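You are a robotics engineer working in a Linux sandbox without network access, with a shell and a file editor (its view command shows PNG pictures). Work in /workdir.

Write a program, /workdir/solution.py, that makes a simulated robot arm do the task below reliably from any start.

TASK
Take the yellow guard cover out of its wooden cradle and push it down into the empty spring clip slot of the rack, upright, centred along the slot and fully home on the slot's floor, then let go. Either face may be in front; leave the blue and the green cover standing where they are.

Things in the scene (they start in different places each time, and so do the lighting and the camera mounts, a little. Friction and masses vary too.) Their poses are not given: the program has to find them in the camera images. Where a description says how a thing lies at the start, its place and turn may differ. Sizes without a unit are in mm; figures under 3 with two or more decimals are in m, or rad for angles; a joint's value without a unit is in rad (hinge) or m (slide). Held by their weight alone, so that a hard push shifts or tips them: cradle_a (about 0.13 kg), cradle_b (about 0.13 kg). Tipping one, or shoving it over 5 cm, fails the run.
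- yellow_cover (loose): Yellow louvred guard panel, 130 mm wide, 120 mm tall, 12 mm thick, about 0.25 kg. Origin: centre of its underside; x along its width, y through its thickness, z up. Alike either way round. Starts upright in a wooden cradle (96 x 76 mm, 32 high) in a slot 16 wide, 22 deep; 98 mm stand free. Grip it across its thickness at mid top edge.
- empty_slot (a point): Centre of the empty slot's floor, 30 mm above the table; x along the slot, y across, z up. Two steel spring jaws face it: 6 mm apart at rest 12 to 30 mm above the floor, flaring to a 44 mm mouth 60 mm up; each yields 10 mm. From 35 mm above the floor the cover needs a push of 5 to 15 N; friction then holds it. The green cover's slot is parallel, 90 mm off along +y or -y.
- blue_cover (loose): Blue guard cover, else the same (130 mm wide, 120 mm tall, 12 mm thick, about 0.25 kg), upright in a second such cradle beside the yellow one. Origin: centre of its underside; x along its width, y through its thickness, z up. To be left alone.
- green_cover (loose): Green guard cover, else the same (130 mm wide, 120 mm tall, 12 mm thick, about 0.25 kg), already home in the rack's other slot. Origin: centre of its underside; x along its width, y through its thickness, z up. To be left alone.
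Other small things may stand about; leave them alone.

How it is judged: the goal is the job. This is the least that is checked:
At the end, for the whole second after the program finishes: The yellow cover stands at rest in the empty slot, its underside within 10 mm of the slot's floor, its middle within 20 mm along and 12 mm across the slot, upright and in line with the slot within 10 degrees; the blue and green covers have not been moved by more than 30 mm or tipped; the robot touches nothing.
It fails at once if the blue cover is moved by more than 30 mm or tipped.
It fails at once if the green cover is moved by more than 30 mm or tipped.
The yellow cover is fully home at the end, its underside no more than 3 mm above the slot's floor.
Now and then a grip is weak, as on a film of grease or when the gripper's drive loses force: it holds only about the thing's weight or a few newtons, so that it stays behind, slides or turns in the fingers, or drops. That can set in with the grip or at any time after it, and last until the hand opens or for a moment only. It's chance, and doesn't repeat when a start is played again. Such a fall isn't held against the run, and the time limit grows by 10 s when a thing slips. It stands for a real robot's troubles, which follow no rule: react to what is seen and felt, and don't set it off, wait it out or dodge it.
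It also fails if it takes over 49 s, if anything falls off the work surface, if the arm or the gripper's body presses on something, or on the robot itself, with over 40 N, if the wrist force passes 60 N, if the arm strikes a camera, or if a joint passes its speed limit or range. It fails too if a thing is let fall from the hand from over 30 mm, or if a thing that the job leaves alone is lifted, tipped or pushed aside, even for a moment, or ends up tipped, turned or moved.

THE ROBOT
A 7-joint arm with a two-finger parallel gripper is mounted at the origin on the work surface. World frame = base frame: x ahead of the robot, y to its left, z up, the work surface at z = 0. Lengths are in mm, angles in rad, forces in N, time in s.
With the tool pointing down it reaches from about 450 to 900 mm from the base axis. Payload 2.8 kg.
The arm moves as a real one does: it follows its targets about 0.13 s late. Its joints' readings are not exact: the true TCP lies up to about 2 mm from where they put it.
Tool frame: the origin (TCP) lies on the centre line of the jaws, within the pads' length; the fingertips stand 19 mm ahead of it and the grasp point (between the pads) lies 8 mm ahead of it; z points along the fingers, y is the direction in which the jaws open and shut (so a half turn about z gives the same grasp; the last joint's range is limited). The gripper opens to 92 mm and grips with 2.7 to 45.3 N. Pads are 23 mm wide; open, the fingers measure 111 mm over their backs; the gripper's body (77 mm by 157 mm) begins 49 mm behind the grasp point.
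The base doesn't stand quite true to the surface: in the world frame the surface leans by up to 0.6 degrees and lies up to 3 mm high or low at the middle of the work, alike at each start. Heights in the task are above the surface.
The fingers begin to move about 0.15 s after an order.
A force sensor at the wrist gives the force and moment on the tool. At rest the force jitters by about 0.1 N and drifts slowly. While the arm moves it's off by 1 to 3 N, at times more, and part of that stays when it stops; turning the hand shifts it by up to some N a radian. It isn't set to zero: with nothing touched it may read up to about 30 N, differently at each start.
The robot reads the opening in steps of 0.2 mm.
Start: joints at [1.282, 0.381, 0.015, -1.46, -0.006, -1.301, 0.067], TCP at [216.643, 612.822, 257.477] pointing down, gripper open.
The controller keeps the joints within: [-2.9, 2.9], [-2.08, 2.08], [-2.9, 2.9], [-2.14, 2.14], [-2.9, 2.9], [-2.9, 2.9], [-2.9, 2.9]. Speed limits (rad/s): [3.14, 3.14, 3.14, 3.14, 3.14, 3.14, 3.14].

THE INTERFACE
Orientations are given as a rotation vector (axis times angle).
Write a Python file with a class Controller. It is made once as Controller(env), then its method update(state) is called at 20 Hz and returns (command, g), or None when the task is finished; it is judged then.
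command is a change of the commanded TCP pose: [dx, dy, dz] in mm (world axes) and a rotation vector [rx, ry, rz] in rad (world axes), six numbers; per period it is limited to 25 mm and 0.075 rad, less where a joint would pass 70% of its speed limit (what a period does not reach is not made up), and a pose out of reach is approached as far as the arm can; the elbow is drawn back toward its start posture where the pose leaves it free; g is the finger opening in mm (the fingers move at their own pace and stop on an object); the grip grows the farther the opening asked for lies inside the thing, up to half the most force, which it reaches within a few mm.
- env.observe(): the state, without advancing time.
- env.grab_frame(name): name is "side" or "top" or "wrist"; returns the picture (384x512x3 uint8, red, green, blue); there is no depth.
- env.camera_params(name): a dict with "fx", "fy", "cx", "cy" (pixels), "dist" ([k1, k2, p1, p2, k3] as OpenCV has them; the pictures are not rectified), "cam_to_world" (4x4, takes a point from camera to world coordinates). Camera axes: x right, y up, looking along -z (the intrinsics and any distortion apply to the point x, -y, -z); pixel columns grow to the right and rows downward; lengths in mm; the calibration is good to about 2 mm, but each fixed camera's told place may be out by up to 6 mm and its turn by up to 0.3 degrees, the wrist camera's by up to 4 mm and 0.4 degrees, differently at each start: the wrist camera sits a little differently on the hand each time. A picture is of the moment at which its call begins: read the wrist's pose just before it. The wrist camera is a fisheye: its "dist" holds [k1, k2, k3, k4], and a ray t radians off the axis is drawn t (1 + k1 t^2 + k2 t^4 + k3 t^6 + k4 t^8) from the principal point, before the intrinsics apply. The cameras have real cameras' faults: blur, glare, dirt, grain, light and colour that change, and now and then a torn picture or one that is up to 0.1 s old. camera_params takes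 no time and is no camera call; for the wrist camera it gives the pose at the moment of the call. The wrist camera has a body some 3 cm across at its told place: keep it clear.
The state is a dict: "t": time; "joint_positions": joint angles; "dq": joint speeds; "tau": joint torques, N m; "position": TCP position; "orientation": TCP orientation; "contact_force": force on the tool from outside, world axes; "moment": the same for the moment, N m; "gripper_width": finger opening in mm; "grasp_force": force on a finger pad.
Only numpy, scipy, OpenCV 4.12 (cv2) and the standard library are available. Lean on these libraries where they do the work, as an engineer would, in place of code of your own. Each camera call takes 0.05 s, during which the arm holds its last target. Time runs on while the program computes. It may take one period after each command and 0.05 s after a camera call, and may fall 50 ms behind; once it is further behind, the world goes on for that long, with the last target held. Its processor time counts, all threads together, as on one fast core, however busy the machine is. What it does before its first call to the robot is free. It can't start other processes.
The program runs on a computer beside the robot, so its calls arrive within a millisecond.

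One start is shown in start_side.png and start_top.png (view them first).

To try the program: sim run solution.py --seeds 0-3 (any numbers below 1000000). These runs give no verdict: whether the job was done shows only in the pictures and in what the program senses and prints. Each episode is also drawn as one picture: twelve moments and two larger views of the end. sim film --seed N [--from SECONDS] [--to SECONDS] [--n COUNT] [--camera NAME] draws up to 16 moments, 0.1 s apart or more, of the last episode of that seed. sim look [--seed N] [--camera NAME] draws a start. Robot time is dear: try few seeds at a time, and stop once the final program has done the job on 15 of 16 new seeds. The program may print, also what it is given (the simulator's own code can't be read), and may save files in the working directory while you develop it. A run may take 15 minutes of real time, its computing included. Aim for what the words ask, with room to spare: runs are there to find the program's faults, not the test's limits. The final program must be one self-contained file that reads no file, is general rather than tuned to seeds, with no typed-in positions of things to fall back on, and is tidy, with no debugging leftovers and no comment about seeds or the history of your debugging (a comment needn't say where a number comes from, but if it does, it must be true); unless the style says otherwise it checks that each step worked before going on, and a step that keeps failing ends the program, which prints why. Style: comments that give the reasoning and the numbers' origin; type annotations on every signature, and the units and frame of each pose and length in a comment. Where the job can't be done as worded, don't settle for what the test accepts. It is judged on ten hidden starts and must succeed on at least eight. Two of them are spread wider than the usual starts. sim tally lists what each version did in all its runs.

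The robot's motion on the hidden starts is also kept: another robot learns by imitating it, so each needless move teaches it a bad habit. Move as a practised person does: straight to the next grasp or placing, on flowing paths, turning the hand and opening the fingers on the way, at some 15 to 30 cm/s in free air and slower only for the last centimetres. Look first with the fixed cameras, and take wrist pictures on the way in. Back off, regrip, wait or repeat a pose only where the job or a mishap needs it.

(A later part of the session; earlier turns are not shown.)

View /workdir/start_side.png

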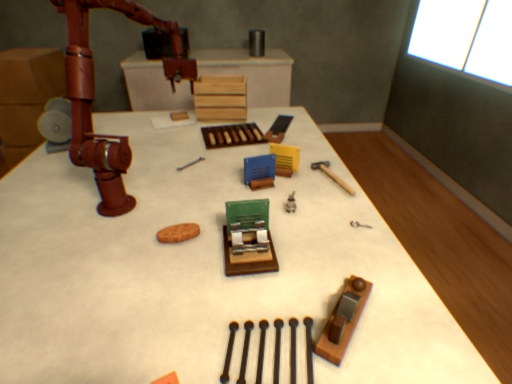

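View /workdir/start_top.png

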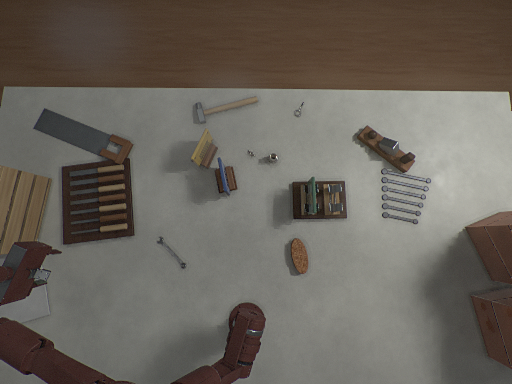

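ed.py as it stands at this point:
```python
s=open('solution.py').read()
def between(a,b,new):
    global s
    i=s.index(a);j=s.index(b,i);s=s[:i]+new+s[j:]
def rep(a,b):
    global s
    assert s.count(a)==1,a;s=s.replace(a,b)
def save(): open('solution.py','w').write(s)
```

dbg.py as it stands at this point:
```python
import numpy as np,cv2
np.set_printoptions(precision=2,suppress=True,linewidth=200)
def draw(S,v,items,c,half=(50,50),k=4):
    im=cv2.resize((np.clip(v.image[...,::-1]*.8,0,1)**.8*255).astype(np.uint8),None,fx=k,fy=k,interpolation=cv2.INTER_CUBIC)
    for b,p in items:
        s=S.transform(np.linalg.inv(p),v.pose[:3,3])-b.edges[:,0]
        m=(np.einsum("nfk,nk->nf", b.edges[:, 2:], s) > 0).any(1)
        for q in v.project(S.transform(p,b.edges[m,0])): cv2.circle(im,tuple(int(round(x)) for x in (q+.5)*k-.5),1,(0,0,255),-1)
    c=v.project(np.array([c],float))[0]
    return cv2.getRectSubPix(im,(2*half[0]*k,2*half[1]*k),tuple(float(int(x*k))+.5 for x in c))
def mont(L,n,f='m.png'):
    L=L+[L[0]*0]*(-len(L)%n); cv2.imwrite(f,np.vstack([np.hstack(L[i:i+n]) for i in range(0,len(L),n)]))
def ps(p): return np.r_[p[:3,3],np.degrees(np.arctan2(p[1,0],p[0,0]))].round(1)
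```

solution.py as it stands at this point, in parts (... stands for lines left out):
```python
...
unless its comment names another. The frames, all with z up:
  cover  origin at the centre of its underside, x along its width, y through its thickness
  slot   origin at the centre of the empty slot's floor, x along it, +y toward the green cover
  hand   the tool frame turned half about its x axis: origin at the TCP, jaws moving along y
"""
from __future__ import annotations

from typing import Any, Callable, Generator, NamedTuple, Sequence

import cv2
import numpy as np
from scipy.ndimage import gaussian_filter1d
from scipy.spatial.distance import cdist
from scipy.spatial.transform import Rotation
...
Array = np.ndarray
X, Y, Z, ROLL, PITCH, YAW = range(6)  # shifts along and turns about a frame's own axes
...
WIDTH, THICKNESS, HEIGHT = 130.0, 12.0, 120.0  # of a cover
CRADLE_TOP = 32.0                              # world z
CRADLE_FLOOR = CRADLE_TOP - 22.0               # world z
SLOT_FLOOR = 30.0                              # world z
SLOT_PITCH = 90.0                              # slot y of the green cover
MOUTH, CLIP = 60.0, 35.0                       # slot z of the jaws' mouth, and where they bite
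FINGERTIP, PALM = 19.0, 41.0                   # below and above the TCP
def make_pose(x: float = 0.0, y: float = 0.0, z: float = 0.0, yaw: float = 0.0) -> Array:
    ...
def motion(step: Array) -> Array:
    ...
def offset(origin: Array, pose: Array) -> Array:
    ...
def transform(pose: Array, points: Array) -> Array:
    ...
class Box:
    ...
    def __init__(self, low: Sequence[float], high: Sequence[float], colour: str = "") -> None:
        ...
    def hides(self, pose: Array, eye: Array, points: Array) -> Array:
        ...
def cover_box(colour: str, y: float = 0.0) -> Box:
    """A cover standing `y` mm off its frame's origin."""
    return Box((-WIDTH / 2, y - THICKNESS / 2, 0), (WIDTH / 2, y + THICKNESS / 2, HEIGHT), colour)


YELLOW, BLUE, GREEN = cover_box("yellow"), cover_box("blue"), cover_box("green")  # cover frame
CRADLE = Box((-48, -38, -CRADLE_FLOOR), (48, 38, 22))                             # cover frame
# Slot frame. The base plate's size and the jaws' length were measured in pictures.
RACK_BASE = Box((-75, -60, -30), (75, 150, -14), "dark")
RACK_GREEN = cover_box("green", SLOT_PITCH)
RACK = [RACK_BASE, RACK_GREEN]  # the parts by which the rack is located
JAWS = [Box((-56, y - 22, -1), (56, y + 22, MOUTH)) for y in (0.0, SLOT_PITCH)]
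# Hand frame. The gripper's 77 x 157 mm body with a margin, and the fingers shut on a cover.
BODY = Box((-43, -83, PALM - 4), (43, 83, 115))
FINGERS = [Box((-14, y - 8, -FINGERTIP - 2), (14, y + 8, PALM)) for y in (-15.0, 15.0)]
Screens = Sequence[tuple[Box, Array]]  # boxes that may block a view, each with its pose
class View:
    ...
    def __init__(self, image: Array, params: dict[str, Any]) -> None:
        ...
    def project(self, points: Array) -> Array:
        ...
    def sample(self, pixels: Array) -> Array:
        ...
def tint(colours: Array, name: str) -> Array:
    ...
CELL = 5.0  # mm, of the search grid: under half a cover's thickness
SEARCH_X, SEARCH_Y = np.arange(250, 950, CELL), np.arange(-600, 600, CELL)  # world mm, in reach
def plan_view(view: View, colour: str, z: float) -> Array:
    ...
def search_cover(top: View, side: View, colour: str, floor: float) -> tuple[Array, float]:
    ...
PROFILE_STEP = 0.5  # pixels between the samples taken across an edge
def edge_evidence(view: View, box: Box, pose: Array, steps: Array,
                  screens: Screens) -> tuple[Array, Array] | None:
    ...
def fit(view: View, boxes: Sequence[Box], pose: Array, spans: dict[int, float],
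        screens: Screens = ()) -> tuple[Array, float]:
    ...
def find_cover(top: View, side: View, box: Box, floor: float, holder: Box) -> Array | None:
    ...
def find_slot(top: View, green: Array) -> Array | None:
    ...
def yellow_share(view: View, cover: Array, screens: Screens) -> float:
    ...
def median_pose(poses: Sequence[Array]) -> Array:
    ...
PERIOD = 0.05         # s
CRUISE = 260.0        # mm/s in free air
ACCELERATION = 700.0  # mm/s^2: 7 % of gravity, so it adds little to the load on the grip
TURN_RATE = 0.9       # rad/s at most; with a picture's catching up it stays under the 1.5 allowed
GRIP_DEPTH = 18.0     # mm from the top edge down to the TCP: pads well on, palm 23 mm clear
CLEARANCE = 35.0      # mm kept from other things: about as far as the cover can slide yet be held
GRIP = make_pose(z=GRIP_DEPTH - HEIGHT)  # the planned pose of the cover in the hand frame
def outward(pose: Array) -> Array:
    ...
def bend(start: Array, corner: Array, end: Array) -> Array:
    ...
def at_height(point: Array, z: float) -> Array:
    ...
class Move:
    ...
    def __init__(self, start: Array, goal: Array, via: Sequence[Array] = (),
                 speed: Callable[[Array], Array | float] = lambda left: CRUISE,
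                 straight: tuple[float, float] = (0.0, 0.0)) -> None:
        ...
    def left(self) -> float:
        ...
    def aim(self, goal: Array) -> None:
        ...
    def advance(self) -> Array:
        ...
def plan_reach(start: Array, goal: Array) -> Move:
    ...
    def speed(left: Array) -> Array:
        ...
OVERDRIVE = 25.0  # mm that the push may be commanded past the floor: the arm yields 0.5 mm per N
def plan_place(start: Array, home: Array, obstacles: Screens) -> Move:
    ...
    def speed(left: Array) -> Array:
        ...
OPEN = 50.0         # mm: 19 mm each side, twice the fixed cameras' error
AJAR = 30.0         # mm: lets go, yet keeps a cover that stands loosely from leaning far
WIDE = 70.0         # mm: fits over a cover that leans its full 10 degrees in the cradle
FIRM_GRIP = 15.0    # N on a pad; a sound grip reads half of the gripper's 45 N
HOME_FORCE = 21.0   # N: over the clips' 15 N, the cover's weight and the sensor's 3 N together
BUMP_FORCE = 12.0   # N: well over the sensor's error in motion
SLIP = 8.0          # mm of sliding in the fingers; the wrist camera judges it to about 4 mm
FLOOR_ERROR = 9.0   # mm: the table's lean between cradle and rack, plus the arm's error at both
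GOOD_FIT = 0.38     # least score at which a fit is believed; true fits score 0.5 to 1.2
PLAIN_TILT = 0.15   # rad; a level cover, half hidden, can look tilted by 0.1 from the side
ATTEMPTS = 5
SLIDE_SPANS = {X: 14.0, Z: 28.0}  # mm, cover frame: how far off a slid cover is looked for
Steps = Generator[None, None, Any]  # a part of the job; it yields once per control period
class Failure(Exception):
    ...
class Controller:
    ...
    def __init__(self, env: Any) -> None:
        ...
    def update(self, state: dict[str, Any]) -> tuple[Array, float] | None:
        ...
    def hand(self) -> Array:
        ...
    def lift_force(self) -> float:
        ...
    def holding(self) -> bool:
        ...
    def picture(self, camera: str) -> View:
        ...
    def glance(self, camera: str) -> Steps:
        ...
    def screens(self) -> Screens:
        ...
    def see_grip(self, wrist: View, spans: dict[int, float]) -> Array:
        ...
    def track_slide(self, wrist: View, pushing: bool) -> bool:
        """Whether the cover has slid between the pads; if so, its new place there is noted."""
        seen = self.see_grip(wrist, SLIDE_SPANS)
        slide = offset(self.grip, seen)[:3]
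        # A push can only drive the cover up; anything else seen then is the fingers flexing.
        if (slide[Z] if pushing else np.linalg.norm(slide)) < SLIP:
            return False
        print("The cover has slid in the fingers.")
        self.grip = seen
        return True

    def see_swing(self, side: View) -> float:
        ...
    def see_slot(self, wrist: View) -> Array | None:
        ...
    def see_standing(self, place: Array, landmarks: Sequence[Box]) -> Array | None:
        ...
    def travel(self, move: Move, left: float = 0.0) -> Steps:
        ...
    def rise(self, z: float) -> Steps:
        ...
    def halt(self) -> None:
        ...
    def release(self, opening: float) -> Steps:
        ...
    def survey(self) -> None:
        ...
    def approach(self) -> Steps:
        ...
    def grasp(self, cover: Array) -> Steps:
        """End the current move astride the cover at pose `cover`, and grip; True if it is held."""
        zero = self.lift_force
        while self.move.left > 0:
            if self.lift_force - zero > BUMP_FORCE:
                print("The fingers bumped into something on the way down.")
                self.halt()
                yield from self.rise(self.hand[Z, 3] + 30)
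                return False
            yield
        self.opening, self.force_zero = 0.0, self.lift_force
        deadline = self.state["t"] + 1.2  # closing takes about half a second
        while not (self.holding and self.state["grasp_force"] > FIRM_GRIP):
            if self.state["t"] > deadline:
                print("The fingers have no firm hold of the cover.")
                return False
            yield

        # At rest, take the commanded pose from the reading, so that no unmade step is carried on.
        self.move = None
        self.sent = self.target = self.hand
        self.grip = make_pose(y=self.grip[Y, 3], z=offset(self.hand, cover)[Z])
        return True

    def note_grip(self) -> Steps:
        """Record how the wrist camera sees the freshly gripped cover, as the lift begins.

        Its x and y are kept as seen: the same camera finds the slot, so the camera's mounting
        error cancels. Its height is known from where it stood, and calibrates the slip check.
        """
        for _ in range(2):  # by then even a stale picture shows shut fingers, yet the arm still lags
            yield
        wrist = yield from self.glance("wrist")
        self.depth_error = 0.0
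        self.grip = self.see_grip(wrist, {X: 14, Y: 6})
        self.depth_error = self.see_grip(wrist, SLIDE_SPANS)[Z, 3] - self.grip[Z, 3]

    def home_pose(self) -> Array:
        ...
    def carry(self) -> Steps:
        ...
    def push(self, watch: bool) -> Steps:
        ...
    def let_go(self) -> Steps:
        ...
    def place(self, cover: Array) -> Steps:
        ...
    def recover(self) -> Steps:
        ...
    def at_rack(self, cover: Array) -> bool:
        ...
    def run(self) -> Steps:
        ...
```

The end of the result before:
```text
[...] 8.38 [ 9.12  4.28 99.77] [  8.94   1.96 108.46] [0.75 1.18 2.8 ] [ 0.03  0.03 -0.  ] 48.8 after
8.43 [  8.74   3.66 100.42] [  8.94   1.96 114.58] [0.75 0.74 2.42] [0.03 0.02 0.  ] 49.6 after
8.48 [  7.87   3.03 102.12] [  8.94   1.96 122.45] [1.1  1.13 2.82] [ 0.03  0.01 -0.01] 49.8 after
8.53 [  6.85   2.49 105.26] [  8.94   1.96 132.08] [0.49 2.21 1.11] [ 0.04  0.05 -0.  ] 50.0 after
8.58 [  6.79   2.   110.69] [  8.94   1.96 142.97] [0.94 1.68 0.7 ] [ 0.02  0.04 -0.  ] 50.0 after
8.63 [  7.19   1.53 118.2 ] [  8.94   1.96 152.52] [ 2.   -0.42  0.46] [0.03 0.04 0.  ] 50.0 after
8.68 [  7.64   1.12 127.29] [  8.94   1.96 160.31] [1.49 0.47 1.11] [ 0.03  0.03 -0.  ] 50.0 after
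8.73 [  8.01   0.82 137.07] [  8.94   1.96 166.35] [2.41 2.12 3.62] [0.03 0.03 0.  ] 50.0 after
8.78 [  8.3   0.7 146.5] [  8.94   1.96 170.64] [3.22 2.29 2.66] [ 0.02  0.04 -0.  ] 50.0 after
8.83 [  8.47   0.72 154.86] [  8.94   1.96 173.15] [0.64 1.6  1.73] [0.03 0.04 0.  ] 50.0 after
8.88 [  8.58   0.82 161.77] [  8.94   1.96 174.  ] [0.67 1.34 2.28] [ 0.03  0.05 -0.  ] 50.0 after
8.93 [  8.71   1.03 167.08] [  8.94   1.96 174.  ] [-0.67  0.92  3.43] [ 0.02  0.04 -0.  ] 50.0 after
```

```bash
cd /workdir; python3 - <<'E'
from ed import *
rep("The base plate's size and the jaws' length were measured in pictures.","The base plate's size was fitted to pictures, the jaws' length judged from them.")
rep('''that much
                    return True
''','''that much
                    print(f"The slot's floor is felt, {height:+.1f} mm from its expected height.")
                    return True
''')
rep("        for _ in range(2):  # by then even a stale picture shows shut fingers, yet the arm still lags","        for _ in range(2):  # then even a stale picture shows shut fingers, and the arm still lags")
save()
E
awk 'length>100' solution.py; python3 -m pyflakes solution.py 2>&1|head; sed -n '/^# -* the job/,$p' solution.py
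```

```text
solution.py:14:1: 'typing.NamedTuple' imported but unused
# ---------------------------------------------------------------- the job

OPEN = 50.0         # mm: 19 mm each side, twice the fixed cameras' error
AJAR = 30.0         # mm: lets go, yet keeps a cover that stands loosely from leaning far
WIDE = 70.0         # mm: fits over a cover that leans its full 10 degrees in the cradle
FIRM_GRIP = 15.0    # N on a pad; a sound grip reads half of the gripper's 45 N
HOME_FORCE = 21.0   # N: over the clips' 15 N, the cover's weight and the sensor's 3 N together
BUMP_FORCE = 12.0   # N: well over the sensor's error in motion
SLIP = 8.0          # mm of sliding in the fingers; the wrist camera judges it to about 4 mm
FLOOR_ERROR = 9.0   # mm: the table's lean between cradle and rack, plus the arm's error at both
GOOD_FIT = 0.38     # least score at which a fit is believed; true fits score 0.5 to 1.2
PLAIN_TILT = 0.15   # rad; a level cover, half hidden, can look tilted by 0.1 from the side
ATTEMPTS = 5
SLIDE_SPANS = {X: 14.0, Z: 28.0}  # mm, cover frame: how far off a slid cover is looked for

Steps = Generator[None, None, Any]  # a part of the job; it yields once per control period


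class Failure(Exception):
    """The job cannot go on; the message says why."""


class Controller:
    """Runs the job as a generator, while the current Move steers the hand in the background."""

    def __init__(self, env: Any) -> None:
        self.env = env
        self.state = env.observe()
        self.sent = self.target = self.hand   # hand poses: last commanded, and wanted next
        self.move: Move | None = None
        self.opening = float(self.state["gripper_width"])  # mm, commanded
        self.cradle = self.blue = self.slot = np.eye(4)    # poses; `cradle` is the cover's in it
        self.first_side: View | None = None   # the side view before anything was moved
        self.grip = GRIP                      # the cover's pose in the hand frame
        self.depth_error = 0.0                # mm, hand z: where the camera puts it, less the truth
        self.force_zero = 0.0                 # N: the upward force read just before gripping
        self.job = self.run()

    def update(self, state: dict[str, Any]) -> tuple[Array, float] | None:
        """One period: the change of the commanded pose (world mm, rad) and the opening (mm)."""
        self.state = state
        try:
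            next(self.job)
        except StopIteration:
            return None
        except Failure as failure:
            print(f"Stopped: {failure}.")
            return None
        if self.move is not None:
            self.target = self.move.advance()
        shift = self.target[:3, 3] - self.sent[:3, 3]
        turn = Rotation.from_matrix(self.target[:3, :3] @ self.sent[:3, :3].T).as_rotvec()
        self.sent = self.target
        return np.r_[shift, turn], self.opening

    # ---- sensing

    @property
    def hand(self) -> Array:
        """The measured pose of the hand."""
        tool = motion(np.r_[self.state["position"], self.state["orientation"]])
        return tool @ np.diag([1.0, -1.0, -1.0, 1.0])

    @property
    def lift_force(self) -> float:
        """Upward force on the tool (N), the sensor's unknown zero included."""
        return float(self.state["contact_force"][Z])

    @property
    def holding(self) -> bool:
        """Whether the fingers stand a cover's thickness apart."""
        return abs(self.state["gripper_width"] - THICKNESS) < 3

    def picture(self, camera: str) -> View:
        """Take a picture, and bring the state up to its moment."""
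        self.state = self.env.observe()
        params = self.env.camera_params(camera)
        return View(self.env.grab_frame(camera), params)

    def glance(self, camera: str) -> Steps:
        """Take a picture on the move. Half of the period it costs is made up on either side."""
        self.move.clock += PERIOD / 2
        yield
        self.move.clock += PERIOD / 2
        return self.picture(camera)

    def screens(self) -> Screens:
        """What may stand between a camera and the yellow cover."""
        return [(BODY, self.hand), (CRADLE, self.cradle), (BLUE, self.blue),
                *((box, self.slot) for box in (RACK_GREEN, *JAWS))]

    def see_grip(self, wrist: View, spans: dict[int, float]) -> Array:
        """The held cover's pose in the hand frame, from a wrist picture; as before if unclear."""
        expected = self.hand @ make_pose(z=self.depth_error) @ self.grip
        pose, score = fit(wrist, [YELLOW], expected, spans, [(BODY, self.hand)])
        if score < GOOD_FIT:
            return self.grip
        return make_pose(z=-self.depth_error) @ np.linalg.inv(self.hand) @ pose

    def track_slide(self, wrist: View, pushing: bool) -> bool:
        """Whether the cover has slid between the pads; if so, its new place there is noted."""
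        seen = self.see_grip(wrist, SLIDE_SPANS)
        slide = offset(self.grip, seen)[:3]
        # A push can only drive the cover up; anything else seen then is the fingers flexing.
        if (slide[Z] if pushing else np.linalg.norm(slide)) < SLIP:
            return False
        print("The cover has slid in the fingers.")
        self.grip = seen
        return True

    def see_swing(self, side: View) -> float:
        """How far the held cover has turned between the pads (rad about its y axis)."""
        expected = self.hand @ self.grip
        screens = [*self.screens(), *((finger, self.hand) for finger in FINGERS)]
        pose, score = fit(side, [YELLOW], expected, {X: 35, Z: 35, PITCH: 0.35}, screens)
        return float(offset(expected, pose)[PITCH]) if score > GOOD_FIT else 0.0

    def see_slot(self, wrist: View) -> Array | None:
        """The empty slot's pose, from a wrist picture with the cover in hand; None if unclear."""
        screens = [*((box, self.hand) for box in (BODY, *FINGERS)), (BLUE, self.blue),
                   *((box, self.slot) for box in JAWS), (YELLOW, self.hand @ self.grip)]
        pose, score = fit(wrist, RACK, self.slot,
                          {X: 16, Y: 16, YAW: 0.08}, screens)
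        return pose if score > GOOD_FIT else None

    def see_standing(self, place: Array, landmarks: Sequence[Box]) -> Array | None:
        """The yellow cover's offset (mm, rad) from the pose `place`; None if it isn't there.

        The landmarks, which stood at that pose in the first side view, cancel the camera's error.
        """
        screens = self.screens()
        fixed = [(box, pose) for box, pose in screens if box not in (BODY, *landmarks)]
        place = fit(self.first_side, landmarks, place, {X: 18, Z: 18}, fixed)[0]
        for _ in range(2):  # a picture may be torn
            side = self.picture("side")
            guess, spans = place @ make_pose(z=CLIP / 2), {X: 25, Z: 28}
            pose = fit(side, [YELLOW], guess, {**spans, PITCH: 0.25}, screens)[0]
            if abs(offset(place, pose)[PITCH]) < PLAIN_TILT:
                pose = fit(side, [YELLOW], guess, spans, screens)[0]
            if yellow_share(side, pose, screens) > 0.5:
                return offset(place, pose)
        return None

    # ---- small actions

    def travel(self, move: Move, left: float = 0.0) -> Steps:
        """Follow a move until `left` mm of it remain."""
        self.move = move
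        while move.left > left:
            yield

    def rise(self, z: float) -> Steps:
        """Move the hand straight up to world `z` (mm), unless it is there already."""
        if z > self.target[Z, 3] + 1:
            goal = make_pose(z=z - self.target[Z, 3]) @ self.target
            yield from self.travel(Move(self.target, goal))

    def halt(self) -> None:
        """Stop at the present height. Aiming 2 mm low ends a push without pulling back."""
        self.move = None
        self.target = make_pose(z=self.hand[Z, 3] - 2 - self.target[Z, 3]) @ self.target

    def release(self, opening: float) -> Steps:
        """Open the fingers to `opening` (mm), and wait until they are nearly there."""
        self.opening = opening
        deadline = self.state["t"] + 2.0
        while self.state["gripper_width"] < 0.75 * opening:
            if self.state["t"] > deadline:
                raise Failure("the fingers do not open")
            yield

    # ---- the job's steps

    def survey(self) -> None:
        """Find the covers and the empty slot with the fixed cameras."""
        for _ in range(ATTEMPTS):
            top, side = self.picture("top"), self.picture("side")
            yellow = find_cover(top, side, YELLOW, CRADLE_FLOOR, CRADLE)
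            blue = find_cover(top, side, BLUE, CRADLE_FLOOR, CRADLE)
            green = find_cover(top, side, GREEN, SLOT_FLOOR, JAWS[0])
            slot = None if green is None else find_slot(top, green)
            if yellow is not None and blue is not None and slot is not None:
                self.cradle, self.blue, self.slot = outward(yellow), blue, slot
                self.first_side = side
                return
        raise Failure("the fixed cameras do not show the three covers and the rack")

    def approach(self) -> Steps:
        """Set out for the cover in its cradle, refining its pose on the way in."""
        self.opening = OPEN
        move = plan_reach(self.target, self.cradle @ np.linalg.inv(GRIP))
        sightings = [self.cradle]
        for left in (210, 145, 90):  # mm; any nearer, the hand hides one end of the cover
            yield from self.travel(move, left)
            wrist = yield from self.glance("wrist")
            pose, score = fit(wrist, [YELLOW], self.cradle, {X: 18, Y: 16, YAW: 0.12},
                              self.screens())
            if score > GOOD_FIT:
                sightings.append(pose)
                self.cradle = median_pose(sightings[-3:])
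                move.aim(self.cradle @ np.linalg.inv(GRIP))

    def grasp(self, cover: Array) -> Steps:
        """End the current move astride the cover at pose `cover`, and grip; True if it is held."""
        zero = self.lift_force
        while self.move.left > 0:
            if self.lift_force - zero > BUMP_FORCE:
                print("The fingers bumped into something on the way down.")
                self.halt()
                yield from self.rise(self.hand[Z, 3] + 30)
                return False
            yield
        self.opening, self.force_zero = 0.0, self.lift_force
        deadline = self.state["t"] + 1.2  # closing takes about half a second
        while not (self.holding and self.state["grasp_force"] > FIRM_GRIP):
            if self.state["t"] > deadline:
                print("The fingers have no firm hold of the cover.")
                return False
            yield

        # At rest, take the commanded pose from the reading, so that no unmade step is carried on.
        self.move = None
        self.sent = self.target = self.hand
        self.grip = make_pose(y=self.grip[Y, 3], z=offset(self.hand, cover)[Z])
        return True

    def note_grip(self) -> Steps:
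        """Record how the wrist camera sees the freshly gripped cover, as the lift begins.

        Its x and y are kept as seen: the same camera finds the slot, so the camera's mounting
        error cancels. Its height is known from where it stood, and calibrates the slip check.
        """
        for _ in range(2):  # then even a stale picture shows shut fingers, and the arm still lags
            yield
        wrist = yield from self.glance("wrist")
        self.depth_error = 0.0
        self.grip = self.see_grip(wrist, {X: 14, Y: 6})
        self.depth_error = self.see_grip(wrist, SLIDE_SPANS)[Z, 3] - self.grip[Z, 3]

    def home_pose(self) -> Array:
        """The hand's pose when the cover, as it is now held, is home in the slot."""
        return outward(self.slot) @ np.linalg.inv(self.grip)

    def carry(self) -> Steps:
        """Take the cover from the cradle to over the slot; False if it stayed behind or fell."""
        obstacles = [(BLUE, self.blue), (RACK_GREEN, self.slot), (JAWS[1], self.slot)]
        self.move = plan_place(self.target, self.home_pose(), obstacles)
        yield from self.note_grip()
        sightings = [self.slot]
        # Pictures on the way in, by the path length (mm) left to the slot's mouth.
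        for left, camera in ((160, "wrist"), (110, "side"), (65, "wrist"), (25, "wrist")):
            while self.holding and self.move.left > left + MOUTH + OVERDRIVE:
                yield
            if not self.holding:
                print("The cover has slipped out of the fingers.")
                return False
            view = yield from self.glance(camera)
            if camera == "wrist":
                self.track_slide(view, pushing=False)  # go on: the slot is the place to regrip
                if (slot := self.see_slot(view)) is not None:
                    sightings.append(slot)
                    self.slot = median_pose(sightings[-3:])
            elif abs(swing := self.see_swing(view)) > 0.08:  # the slot's floor levels any less
                print("The cover has turned in the fingers.")
                self.grip = motion(np.eye(6)[PITCH] * swing) @ self.grip
            self.move.aim(make_pose(z=-OVERDRIVE) @ self.home_pose())
        return True

    def push(self, watch: bool) -> Steps:
        """Go on down until the slot's floor is felt; False if the cover slid or fell.

        A slip shows by the hand sinking too far, or, with `watch`, sooner in wrist pictures.
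        """
        free = [self.force_zero]  # readings from before the clips bite: the sensor's zero
        next_look = CLIP - 14     # mm above the floor: by then a cover that stalled has slid enough
        while self.holding and self.move.left > 0:
            height = (self.hand @ self.grip)[Z, 3] - SLOT_FLOOR
            if height > MOUTH:
                free.append(self.lift_force)
            if self.lift_force - np.median(free) > HOME_FORCE:
                self.halt()
                if height < CLIP + 10:  # between the jaws, only the floor resists that much
                    print(f"The slot's floor is felt, {height:+.1f} mm from its expected height.")
                    return True
                yield
                raise Failure(f"the cover is stuck {height:.0f} mm above the slot's floor")
            if height < -FLOOR_ERROR:
                break
            if watch and 0 < height < next_look:
                next_look = height - 8  # often enough to see a slip before the palm arrives
                if self.track_slide((yield from self.glance("wrist")), pushing=True):
                    return False
            yield
        print("The grip gave way before the slot's floor was felt.")
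        return False

    def let_go(self) -> Steps:
        """Release the cover and withdraw; True if it is then seen to stand home."""
        yield from self.release(OPEN)
        yield from self.rise(SLOT_FLOOR + HEIGHT + FINGERTIP + CLEARANCE)
        # The side camera's blur spans some 5 mm, so this catches plain faults only: the last
        # millimetres were checked by touch. A second picture rules out a torn one.
        for _ in range(2):
            error = self.see_standing(self.slot, RACK)
            if error is not None and error[Z] < CLIP / 2 and abs(error[PITCH]) < PLAIN_TILT:
                return True
        print("The cover is not seen to stand home.")
        return False

    def place(self, cover: Array) -> Steps:
        """Put home the cover just gripped at pose `cover`; False after any mishap."""
        from_cradle = not self.at_rack(cover)
        if not from_cradle:
            self.move = plan_place(self.target, self.home_pose(), ())
        elif not (yield from self.carry()):
            return False
        # Only a grip taken in the cradle has a known depth to judge slides against.
        return (yield from self.push(watch=from_cradle)) and (yield from self.let_go())

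    def recover(self) -> Steps:
        """After a mishap, open the fingers where the cover is supported; gives its pose."""
        self.move = None
        if self.holding:
            self.halt()
            cover = self.hand @ self.grip @ make_pose(y=-self.grip[Y, 3])  # between the pads
            yield from self.release(AJAR)
            cover[Z, 3] = max(cover[Z, 3], SLOT_FLOOR) if self.at_rack(cover) else CRADLE_FLOOR
            return cover
        yield from self.release(WIDE)
        if (error := self.see_standing(self.slot, RACK)) is not None:
            error[Z] = np.clip(error[Z], 0, CLIP)  # it can rest no higher than on the clips
            return outward(self.slot @ motion(error))
        if (error := self.see_standing(self.cradle, [YELLOW])) is not None:
            return self.cradle @ make_pose(x=error[X])
        raise Failure("the cover is seen in neither cradle nor slot, and lying down it is wider "
                      "than the gripper opens")

    def at_rack(self, cover: Array) -> bool:
        """Whether a cover at this pose is nearer to the slot than to the cradle."""
        to_slot, to_cradle = (np.linalg.norm(cover[:2, 3] - place[:2, 3])
                              for place in (self.slot, self.cradle))
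        return bool(to_slot < to_cradle)

    def run(self) -> Steps:
        """The whole job. After any mishap it grips the cover afresh wherever it now stands."""
        self.survey()
        yield from self.approach()
        cover = self.cradle
        for _ in range(ATTEMPTS):
            if (yield from self.grasp(cover)) and (yield from self.place(cover)):
                print("The yellow cover is home.")
                return
            cover = yield from self.recover()
            goal = cover @ np.linalg.inv(GRIP)
            # Gripping as for a cover half way into the clips catches it at any depth in the slot.
            goal[Z, 3] -= max(0.0, cover[Z, 3] - SLOT_FLOOR - CLIP / 2)
            self.move = plan_reach(self.target, goal)
        raise Failure(f"the cover is not home after {ATTEMPTS} grips")
```

```bash
cd /workdir; python3 - <<'E'
from ed import *
rep('NamedTuple, ','')
rep('anything else seen then is the fingers flexing','other shifts seen then come from side load')
rep('''self.slot,
                          {X: 16''','self.slot, {X: 16')
rep('''        self.grip = make_pose(y=self.grip[Y, 3], z=offset(self.hand, cover)[Z])
''','')
between('        deadline = self.state["t"] + 1.2','    def note_grip','''        deadline = self.state["t"] + 0.8  # closing takes under half a second
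        firm = False
        while not firm and self.state["t"] < deadline:
            yield
            firm = self.holding and self.state["grasp_force"] > FIRM_GRIP

        # At rest, take the commanded pose from the reading, so that no unmade step is carried on.
        self.move = None
        self.sent = self.target = self.hand
        # The grip's y is the wrist camera's sideways error, so it outlasts a regrip.
        self.grip = make_pose(y=self.grip[Y, 3], z=offset(self.hand, cover)[Z])
        if not firm:
            print("The fingers have no firm hold of the cover.")
        return firm

''')
save()
E
python3 -m pyflakes solution.py; sim run solution.py --seeds 100-107
```

```text
seed 100: ran (10.69 s, 0.19 s of it while the program computed)
  peaks (forces smoothed over 0.04 s; joint_speed as a share of its limit): {'wrist_N': 22.72, 'joint_speed': 0.33}
  printed:
    The slot's floor is felt, -0.9 mm from its expected height.
    The yellow cover is home.
seed 101: ran (10.68 s, 0.23 s of it while the program computed)
  peaks (forces smoothed over 0.04 s; joint_speed as a share of its limit): {'wrist_N': 23.08, 'joint_speed': 0.26}
  printed:
    The slot's floor is felt, -0.6 mm from its expected height.
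    The yellow cover is home.
seed 102: ran (10.36 s, 0.21 s of it while the program computed)
  peaks (forces smoothed over 0.04 s; joint_speed as a share of its limit): {'wrist_N': 24.98, 'joint_speed': 0.29}
  printed:
    The slot's floor is felt, -0.9 mm from its expected height.
    The yellow cover is home.
seed 103: ran (10.88 s, 0.23 s of it while the program computed)
  peaks (forces smoothed over 0.04 s; joint_speed as a share of its limit): {'wrist_N': 20.99, 'joint_speed': 0.36}
  printed:
    The slot's floor is felt, -1.4 mm from its expected height.
    The yellow cover is home.
seed 104: ran (9.83 s, 0.33 s of it while the program computed)
  peaks (forces smoothed over 0.04 s; joint_speed as a share of its limit): {'wrist_N': 19.43, 'joint_speed': 0.17}
  printed:
    The slot's floor is felt, -0.2 mm from its expected height.
    The yellow cover is home.
seed 105: ran (10.87 s, 0.37 s of it while the program computed)
  peaks (forces smoothed over 0.04 s; joint_speed as a share of its limit): {'wrist_N': 21.15, 'joint_speed': 0.16}
  printed:
    The slot's floor is felt, -0.8 mm from its expected height.
    The yellow cover is home.
seed 106: ran (10.98 s, 0.18 s of it while the program computed)
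  peaks (forces smoothed over 0.04 s; joint_speed as a share of its limit): {'wrist_N': 20.47, 'joint_speed': 0.25}
  printed:
    The slot's floor is felt, -1.1 mm from its expected height.
    The yellow cover is home.
seed 107: ran (10.32 s, 0.17 s of it while the program computed)
  peaks (forces smoothed over 0.04 s; joint_speed as a share of its limit): {'wrist_N': 23.21, 'joint_speed': 0.29}
  printed:
    The slot's floor is felt, +2.6 mm from its expected height.
    The yellow cover is home.
seed 100 drawn, picture: /workdir/pics/film_37_100.png
seed 101 drawn, picture: /workdir/pics/film_37_101.png
seed 102 drawn, picture: /workdir/pics/film_37_102.png
seed 103 drawn, picture: /workdir/pics/film_37_103.png
seed 104 drawn, picture: /workdir/pics/film_37_104.png
seed 105 drawn, picture: /workdir/pics/film_37_105.png
seed 106 drawn, picture: /workdir/pics/film_37_106.png
seed 107 drawn, picture: /workdir/pics/film_37_107.png
8 run
```

View /workdir/pics/film_37_107.png

```bash
cd /workdir; sim tally; python3 -c "
import cv2;print(cv2.imread('pics/film_37_107.png').shape)"
```

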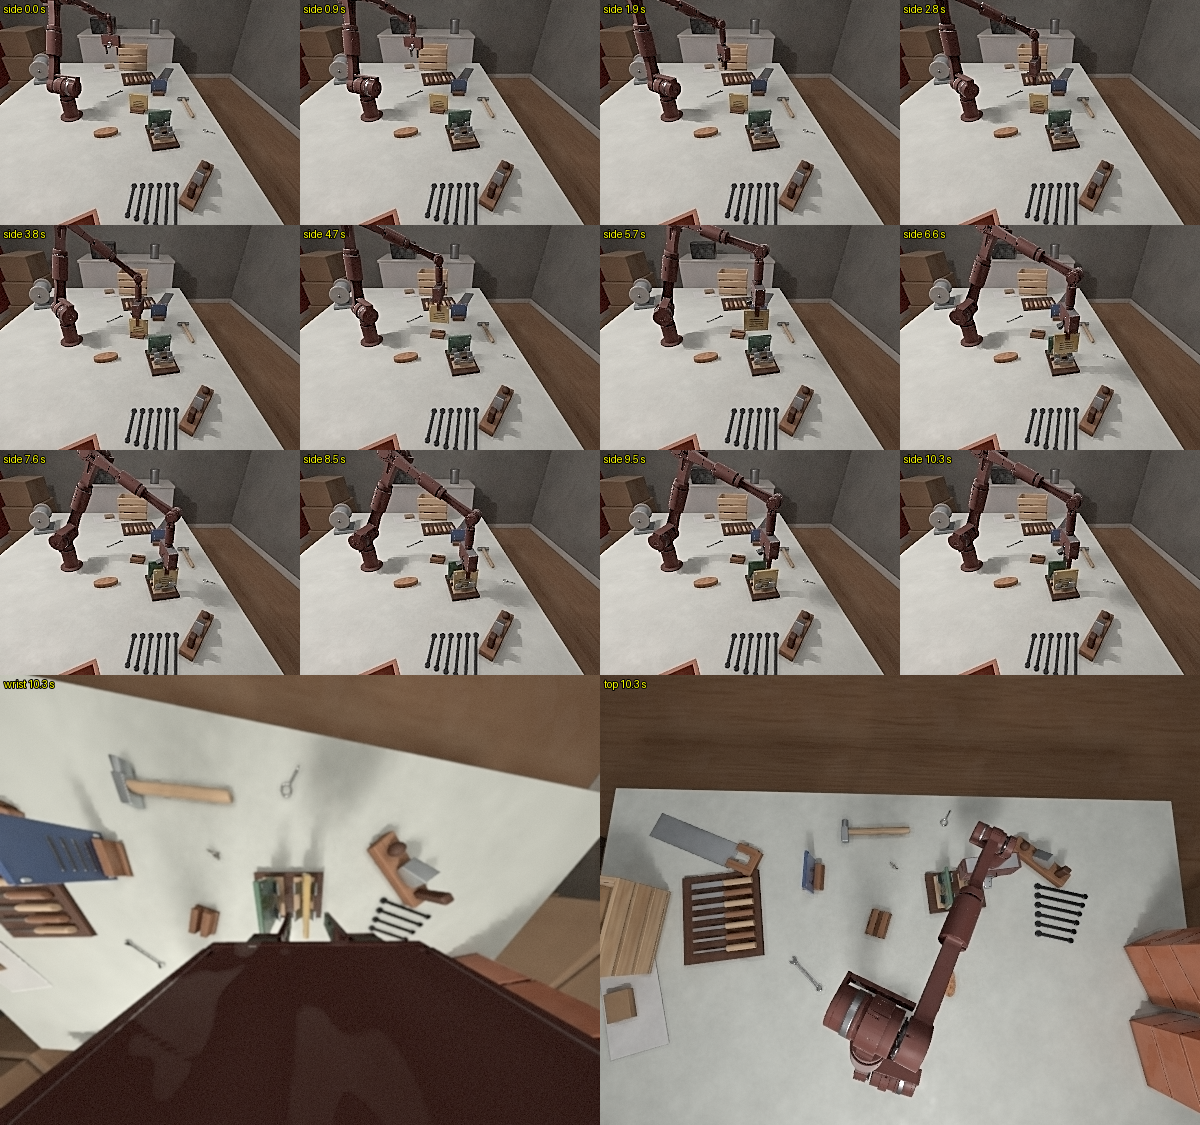

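```text
versions 1-2: 10 runs
version 3, ex.py: 1 runs, on seeds 1; peak wrist force 30 N, highest fall 0 mm, largest shift of a thing to be left alone 0 mm
version 4, dev.py: 4 runs, on seeds 0-3; peak wrist force 30 N, highest fall 4 mm, largest shift of a thing to be left alone 2 mm
version 5, dev.py: 6 runs, on seeds 0-5; peak wrist force 24 N, highest fall 0 mm, largest shift of a thing to be left alone 2 mm
version 6, devf.py: 1 runs, on seeds 6; peak wrist force 27 N, highest fall 0 mm, largest shift of a thing to be left alone 0 mm
version 7, devf.py: 1 runs, on seeds 7; peak wrist force 4 N, highest fall 24 mm, largest shift of a thing to be left alone 0 mm
version 8, devf.py: 1 runs, on seeds 8; peak wrist force 7 N, highest fall 4 mm, largest shift of a thing to be left alone 0 mm
version 9, devf.py: 1 runs, on seeds 9; peak wrist force 22 N, highest fall 15 mm, largest shift of a thing to be left alone 2 mm
version 10, devf.py: 1 runs, on seeds 6; peak wrist force 27 N, highest fall 0 mm, largest shift of a thing to be left alone 0 mm
version 11, devf.py: 1 runs, on seeds 7; peak wrist force 21 N, highest fall 19 mm, largest shift of a thing to be left alone 0 mm
version 12, devf.py: 1 runs, on seeds 8; peak wrist force 25 N, highest fall 4 mm, largest shift of a thing to be left alone 0 mm
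version 13, devf.py: 1 runs, on seeds 0; peak wrist force 23 N, highest fall 0 mm, largest shift of a thing to be left alone 2 mm
version 14, solution.py as it stands: 8 runs, on seeds 100-107; peak wrist force 25 N, highest fall 0 mm, largest shift of a thing to be left alone 5 mm
(1125, 1200, 3)
```

```bash
cd /workdir; cat > t7.py <<'E'
import solution as S,pickle,glob
from solution import *
from dbg import *
def hand(st): return motion(np.r_[st['position'],st['orientation']])@np.diag([1,-1,-1,1.])
seen=set();L=[]
for f in sorted(glob.glob('data/r_*'))[4:14]:
    d=pickle.load(open(f,'rb'));o=[];row=[]
    for q in [q for q in d['pics'] if q[0]=='wrist'][:3]:
        v=View(q[4],q[3]);h=hand(q[2]);w=q[2]['gripper_width'];e=[]
        off=np.arange(-8,8.01,.25)
        for s in (-1,1):
            P=np.stack(np.meshgrid(np.linspace(-5,5,9),s*(w/2+off),[-FINGERTIP],indexing='ij'),-1)[:,:,0]
            c=v.sample(v.project(transform(h,P))).mean((0,2));g=gaussian_filter1d(c,2,order=1);e.append(off[g.argmin()])
        o.append(((e[1]-e[0])/2,e[0]+e[1]))
        P=np.stack(np.meshgrid(np.arange(25,-25,-.4),np.arange(45,-45,-.2),[-FINGERTIP],indexing='ij'),-1)[:,:,0]
        row.append((v.sample(v.project(transform(h,P)))[...,::-1]*200).clip(0,255).astype(np.uint8))
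    L+=row
    print(f[-12:],[x[2] for x in d['notes'] if x[0]=='grip'][0][1].round(2),np.array(o).T.tolist())
    k=[i for i,l in enumerate(d['log']) if l[3]=='carry'][0];R=d['cradle'][:3,:3]
    print('     lift',[(((l[0]['position']-d['cradle'][:3,3])@R)-[0,0,102]).round(1).tolist() for l in d['log'][k:k+12:2]])
mont(L,3)
E
python3 t7.py
```

View /workdir/m.png

```text
_514_329.pkl -0.73 [[-0.5, -0.5, -0.5], [1.5, 1.5, 1.5]]
     lift [[0.7, -0.4, 0.1], [0.6, -0.4, 0.1], [-1.0, -1.7, 5.4], [-1.5, -1.8, 17.0], [-0.4, -1.1, 38.0], [-0.7, -1.7, 62.6]]
_538_133.pkl -1.96 [[-1.625, -1.5, -1.5], [1.75, 1.5, 1.5]]
     lift [[0.8, 0.1, 1.4], [0.8, 0.1, 1.4], [-1.1, -1.6, 6.3], [-1.4, -2.0, 18.0], [-0.3, -1.9, 37.9], [0.3, -2.2, 62.1]]
_661_320.pkl 3.07 [[2.5, 2.375, 2.5], [1.0, 1.25, 1.0]]
     lift [[0.5, -0.8, 0.2], [0.5, -0.8, 0.3], [-1.1, -1.6, 5.8], [-1.4, -1.9, 17.5], [-0.2, -1.2, 38.3], [-0.2, -1.5, 62.7]]
_577_190.pkl -0.86 [[-0.875, -0.875, -1.0], [0.75, 0.75, 0.5]]
     lift [[0.7, -0.3, 0.5], [0.6, -0.4, 0.5], [-1.5, -0.8, 6.1], [-2.3, -0.7, 17.8], [-1.0, -0.4, 38.2], [-0.8, -1.0, 62.4]]
_679_251.pkl -1.46 [[-1.0, -1.125, -1.125], [0.5, 0.25, 0.25]]
     lift [[0.8, -0.3, 0.3], [0.6, -0.5, 0.3], [-0.7, -1.7, 6.3], [-1.0, -1.9, 18.0], [-0.1, -1.3, 38.5], [0.3, -1.3, 62.9]]
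9_564_31.pkl 0.25 [[-0.125, 0.0, 0.0], [0.25, 0.0, 0.0]]
     lift [[0.6, -0.4, 0.1], [0.4, -0.3, 0.1], [-1.6, -0.8, 6.2], [-1.9, -1.2, 17.8], [-0.4, -1.3, 38.4], [-0.4, -1.6, 62.8]]
8_455_28.pkl -1.71 [[-1.75, -1.75, -1.75], [2.0, 2.0, 2.0]]
     lift [[0.5, -0.1, 0.4], [0.3, -0.4, 0.5], [-1.9, -0.8, 6.6], [-2.5, -1.1, 18.4], [-1.1, -1.4, 38.4], [-1.5, -1.8, 60.4]]
_602_126.pkl 1.36 [[0.625, 0.625, 0.625], [1.25, 1.25, 1.25]]
     lift [[0.6, -0.4, 0.0], [0.4, -0.5, 0.1], [-1.4, -1.0, 6.3], [-1.5, -1.3, 18.0], [-0.3, -1.3, 38.6], [-0.3, -1.6, 63.1]]
_512_239.pkl 1.11 [[1.0, 1.875, 1.875], [1.5, 3.25, 3.25]]
     lift [[0.6, -0.5, 0.3], [0.5, -0.6, 0.4], [-1.5, -1.4, 5.9], [-2.0, -1.4, 17.6], [-0.5, -1.1, 37.4], [-1.0, -1.7, 56.3]]
_699_174.pkl -2.21 [[-2.125, -2.125, -2.125], [1.25, 1.25, 1.25]]
     lift [[0.8, 0.1, 0.3], [0.6, -0.2, 0.4], [-0.9, -1.5, 6.2], [-1.3, -1.7, 17.8], [0.3, -0.8, 38.5], [1.4, -0.3, 59.1]]
```

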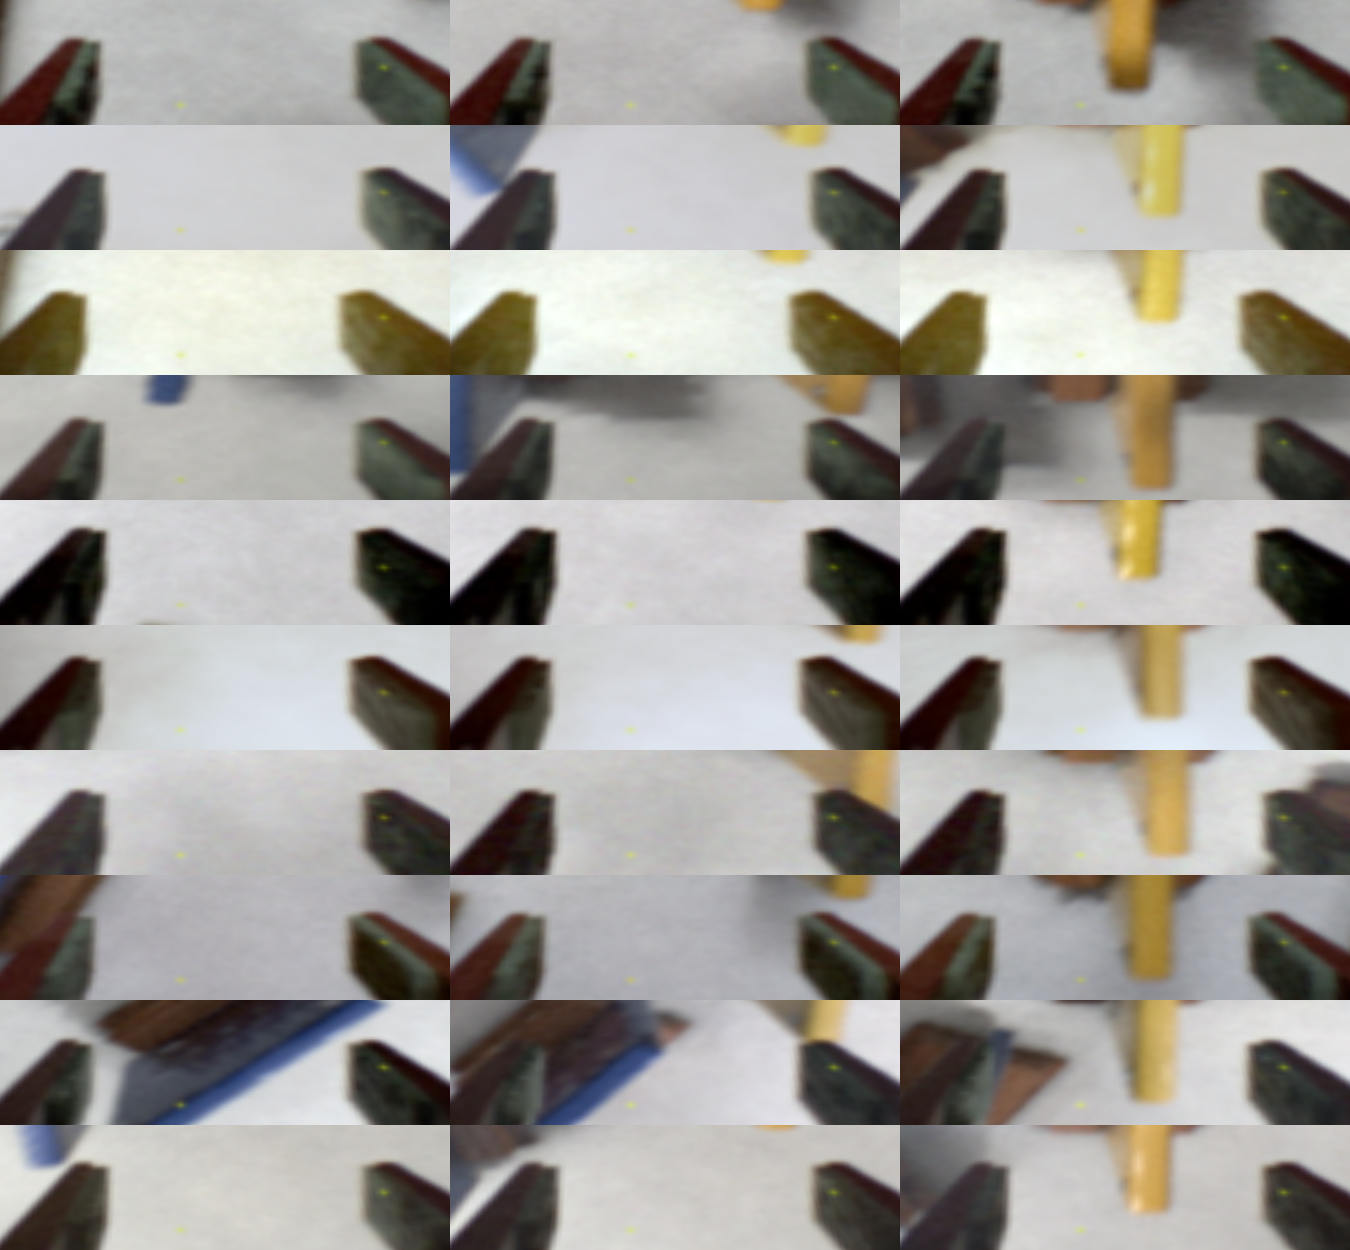

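```bash
cd /workdir; python3 - <<'E'
from ed import *
rep('    def see_grip(','''    def see_jaws(self, wrist: View) -> tuple[float, float]:
        """How clearly the open fingertips show, and the hand y (mm) at which their middle does.

        The middle truly lies at y = 0, so this is the wrist camera's sideways mounting error.
        """
        shifts = np.linspace(-8, 8, 65)  # mm outward from where a tip's inner edge should be
        contrasts, edges = [], []
        for side in (-1, 1):
            ys = side * (self.state["gripper_width"] / 2 + shifts)
            patch = np.stack(np.meshgrid(np.linspace(-5, 5, 9), ys, [-FINGERTIP]), axis=-1)
            colours = wrist.sample(wrist.project(transform(self.hand, patch[:, :, 0])))
            darkening = -gaussian_filter1d(colours.mean(axis=(1, 2)), 2, order=1)
            contrasts.append(darkening.max())
            edges.append(ys[darkening.argmax()])
        return float(min(contrasts)), float(np.mean(edges))

    def see_grip(''')
rep('''        move = plan_reach(self.target, self.cradle @ np.linalg.inv(GRIP))
        sightings = [self.cradle]
''','''        move = plan_reach(self.target, self.grasp_pose(self.cradle))
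        sightings, jaws = [self.cradle], []
''')
rep('''                move.aim(self.cradle @ np.linalg.inv(GRIP))
''','''            # The cradle has only 2 mm of play each side, so the camera's error is taken out.
            jaws.append(self.see_jaws(wrist))
            self.grip = make_pose(y=max(jaws)[1]) @ GRIP
            move.aim(self.grasp_pose(self.cradle))
''')
rep('    def approach(','''    def grasp_pose(self, cover: Array) -> Array:
        """The hand's pose for gripping the cover that the wrist camera sees at pose `cover`."""
        return cover @ np.linalg.inv(make_pose(y=self.grip[Y, 3]) @ GRIP)

    def approach(''')
rep('self.hand @ self.grip @ make_pose(y=-self.grip[Y, 3])  # between the pads','self.hand @ self.grip')
rep('goal = cover @ np.linalg.inv(GRIP)','goal = self.grasp_pose(cover)')
save()
E
python3 -m pyflakes solution.py; awk 'length>100' solution.py; sim run solution.py --seeds 200-207 | grep -v drawn; sim tally | tail -1
```

```text
seed 200: ran (9.96 s, 0.21 s of it while the program computed)
  peaks (forces smoothed over 0.04 s; joint_speed as a share of its limit): {'wrist_N': 23.58, 'joint_speed': 0.17}
  printed:
    The slot's floor is felt, -0.6 mm from its expected height.
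    The yellow cover is home.
seed 201: ran (10.08 s, 0.28 s of it while the program computed)
  peaks (forces smoothed over 0.04 s; joint_speed as a share of its limit): {'wrist_N': 20.73, 'joint_speed': 0.16}
  printed:
    The slot's floor is felt, -0.4 mm from its expected height.
    The yellow cover is home.
seed 202: ran (10.96 s, 0.16 s of it while the program computed)
  peaks (forces smoothed over 0.04 s; joint_speed as a share of its limit): {'wrist_N': 25.23, 'joint_speed': 0.29}
  printed:
    The slot's floor is felt, -1.1 mm from its expected height.
    The yellow cover is home.
seed 203: ran (9.84 s, 0.19 s of it while the program computed)
  peaks (forces smoothed over 0.04 s; joint_speed as a share of its limit): {'wrist_N': 19.97, 'joint_speed': 0.23}
  printed:
    The slot's floor is felt, +0.0 mm from its expected height.
    The yellow cover is home.
seed 204: ran (9.82 s, 0.27 s of it while the program computed)
  peaks (forces smoothed over 0.04 s; joint_speed as a share of its limit): {'wrist_N': 25.27, 'joint_speed': 0.13}
  printed:
    The slot's floor is felt, -1.4 mm from its expected height.
    The yellow cover is home.
seed 205: ran (10.22 s, 0.27 s of it while the program computed)
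  peaks (forces smoothed over 0.04 s; joint_speed as a share of its limit): {'wrist_N': 23.93, 'joint_speed': 0.24}
  printed:
    The slot's floor is felt, -1.2 mm from its expected height.
    The yellow cover is home.
seed 206: ran (10.67 s, 0.27 s of it while the program computed)
  peaks (forces smoothed over 0.04 s; joint_speed as a share of its limit): {'wrist_N': 24.14, 'joint_speed': 0.18}
  printed:
    The slot's floor is felt, -1.2 mm from its expected height.
    The yellow cover is home.
seed 207: ran (10.47 s, 0.27 s of it while the program computed)
  peaks (forces smoothed over 0.04 s; joint_speed as a share of its limit): {'wrist_N': 21.22, 'joint_speed': 0.22}
  printed:
    The slot's floor is felt, -0.7 mm from its expected height.
    The yellow cover is home.
8 run
version 15, solution.py as it stands: 8 runs, on seeds 200-207; peak wrist force 25 N, highest fall 0 mm, largest shift of a thing to be left alone 2 mm
```

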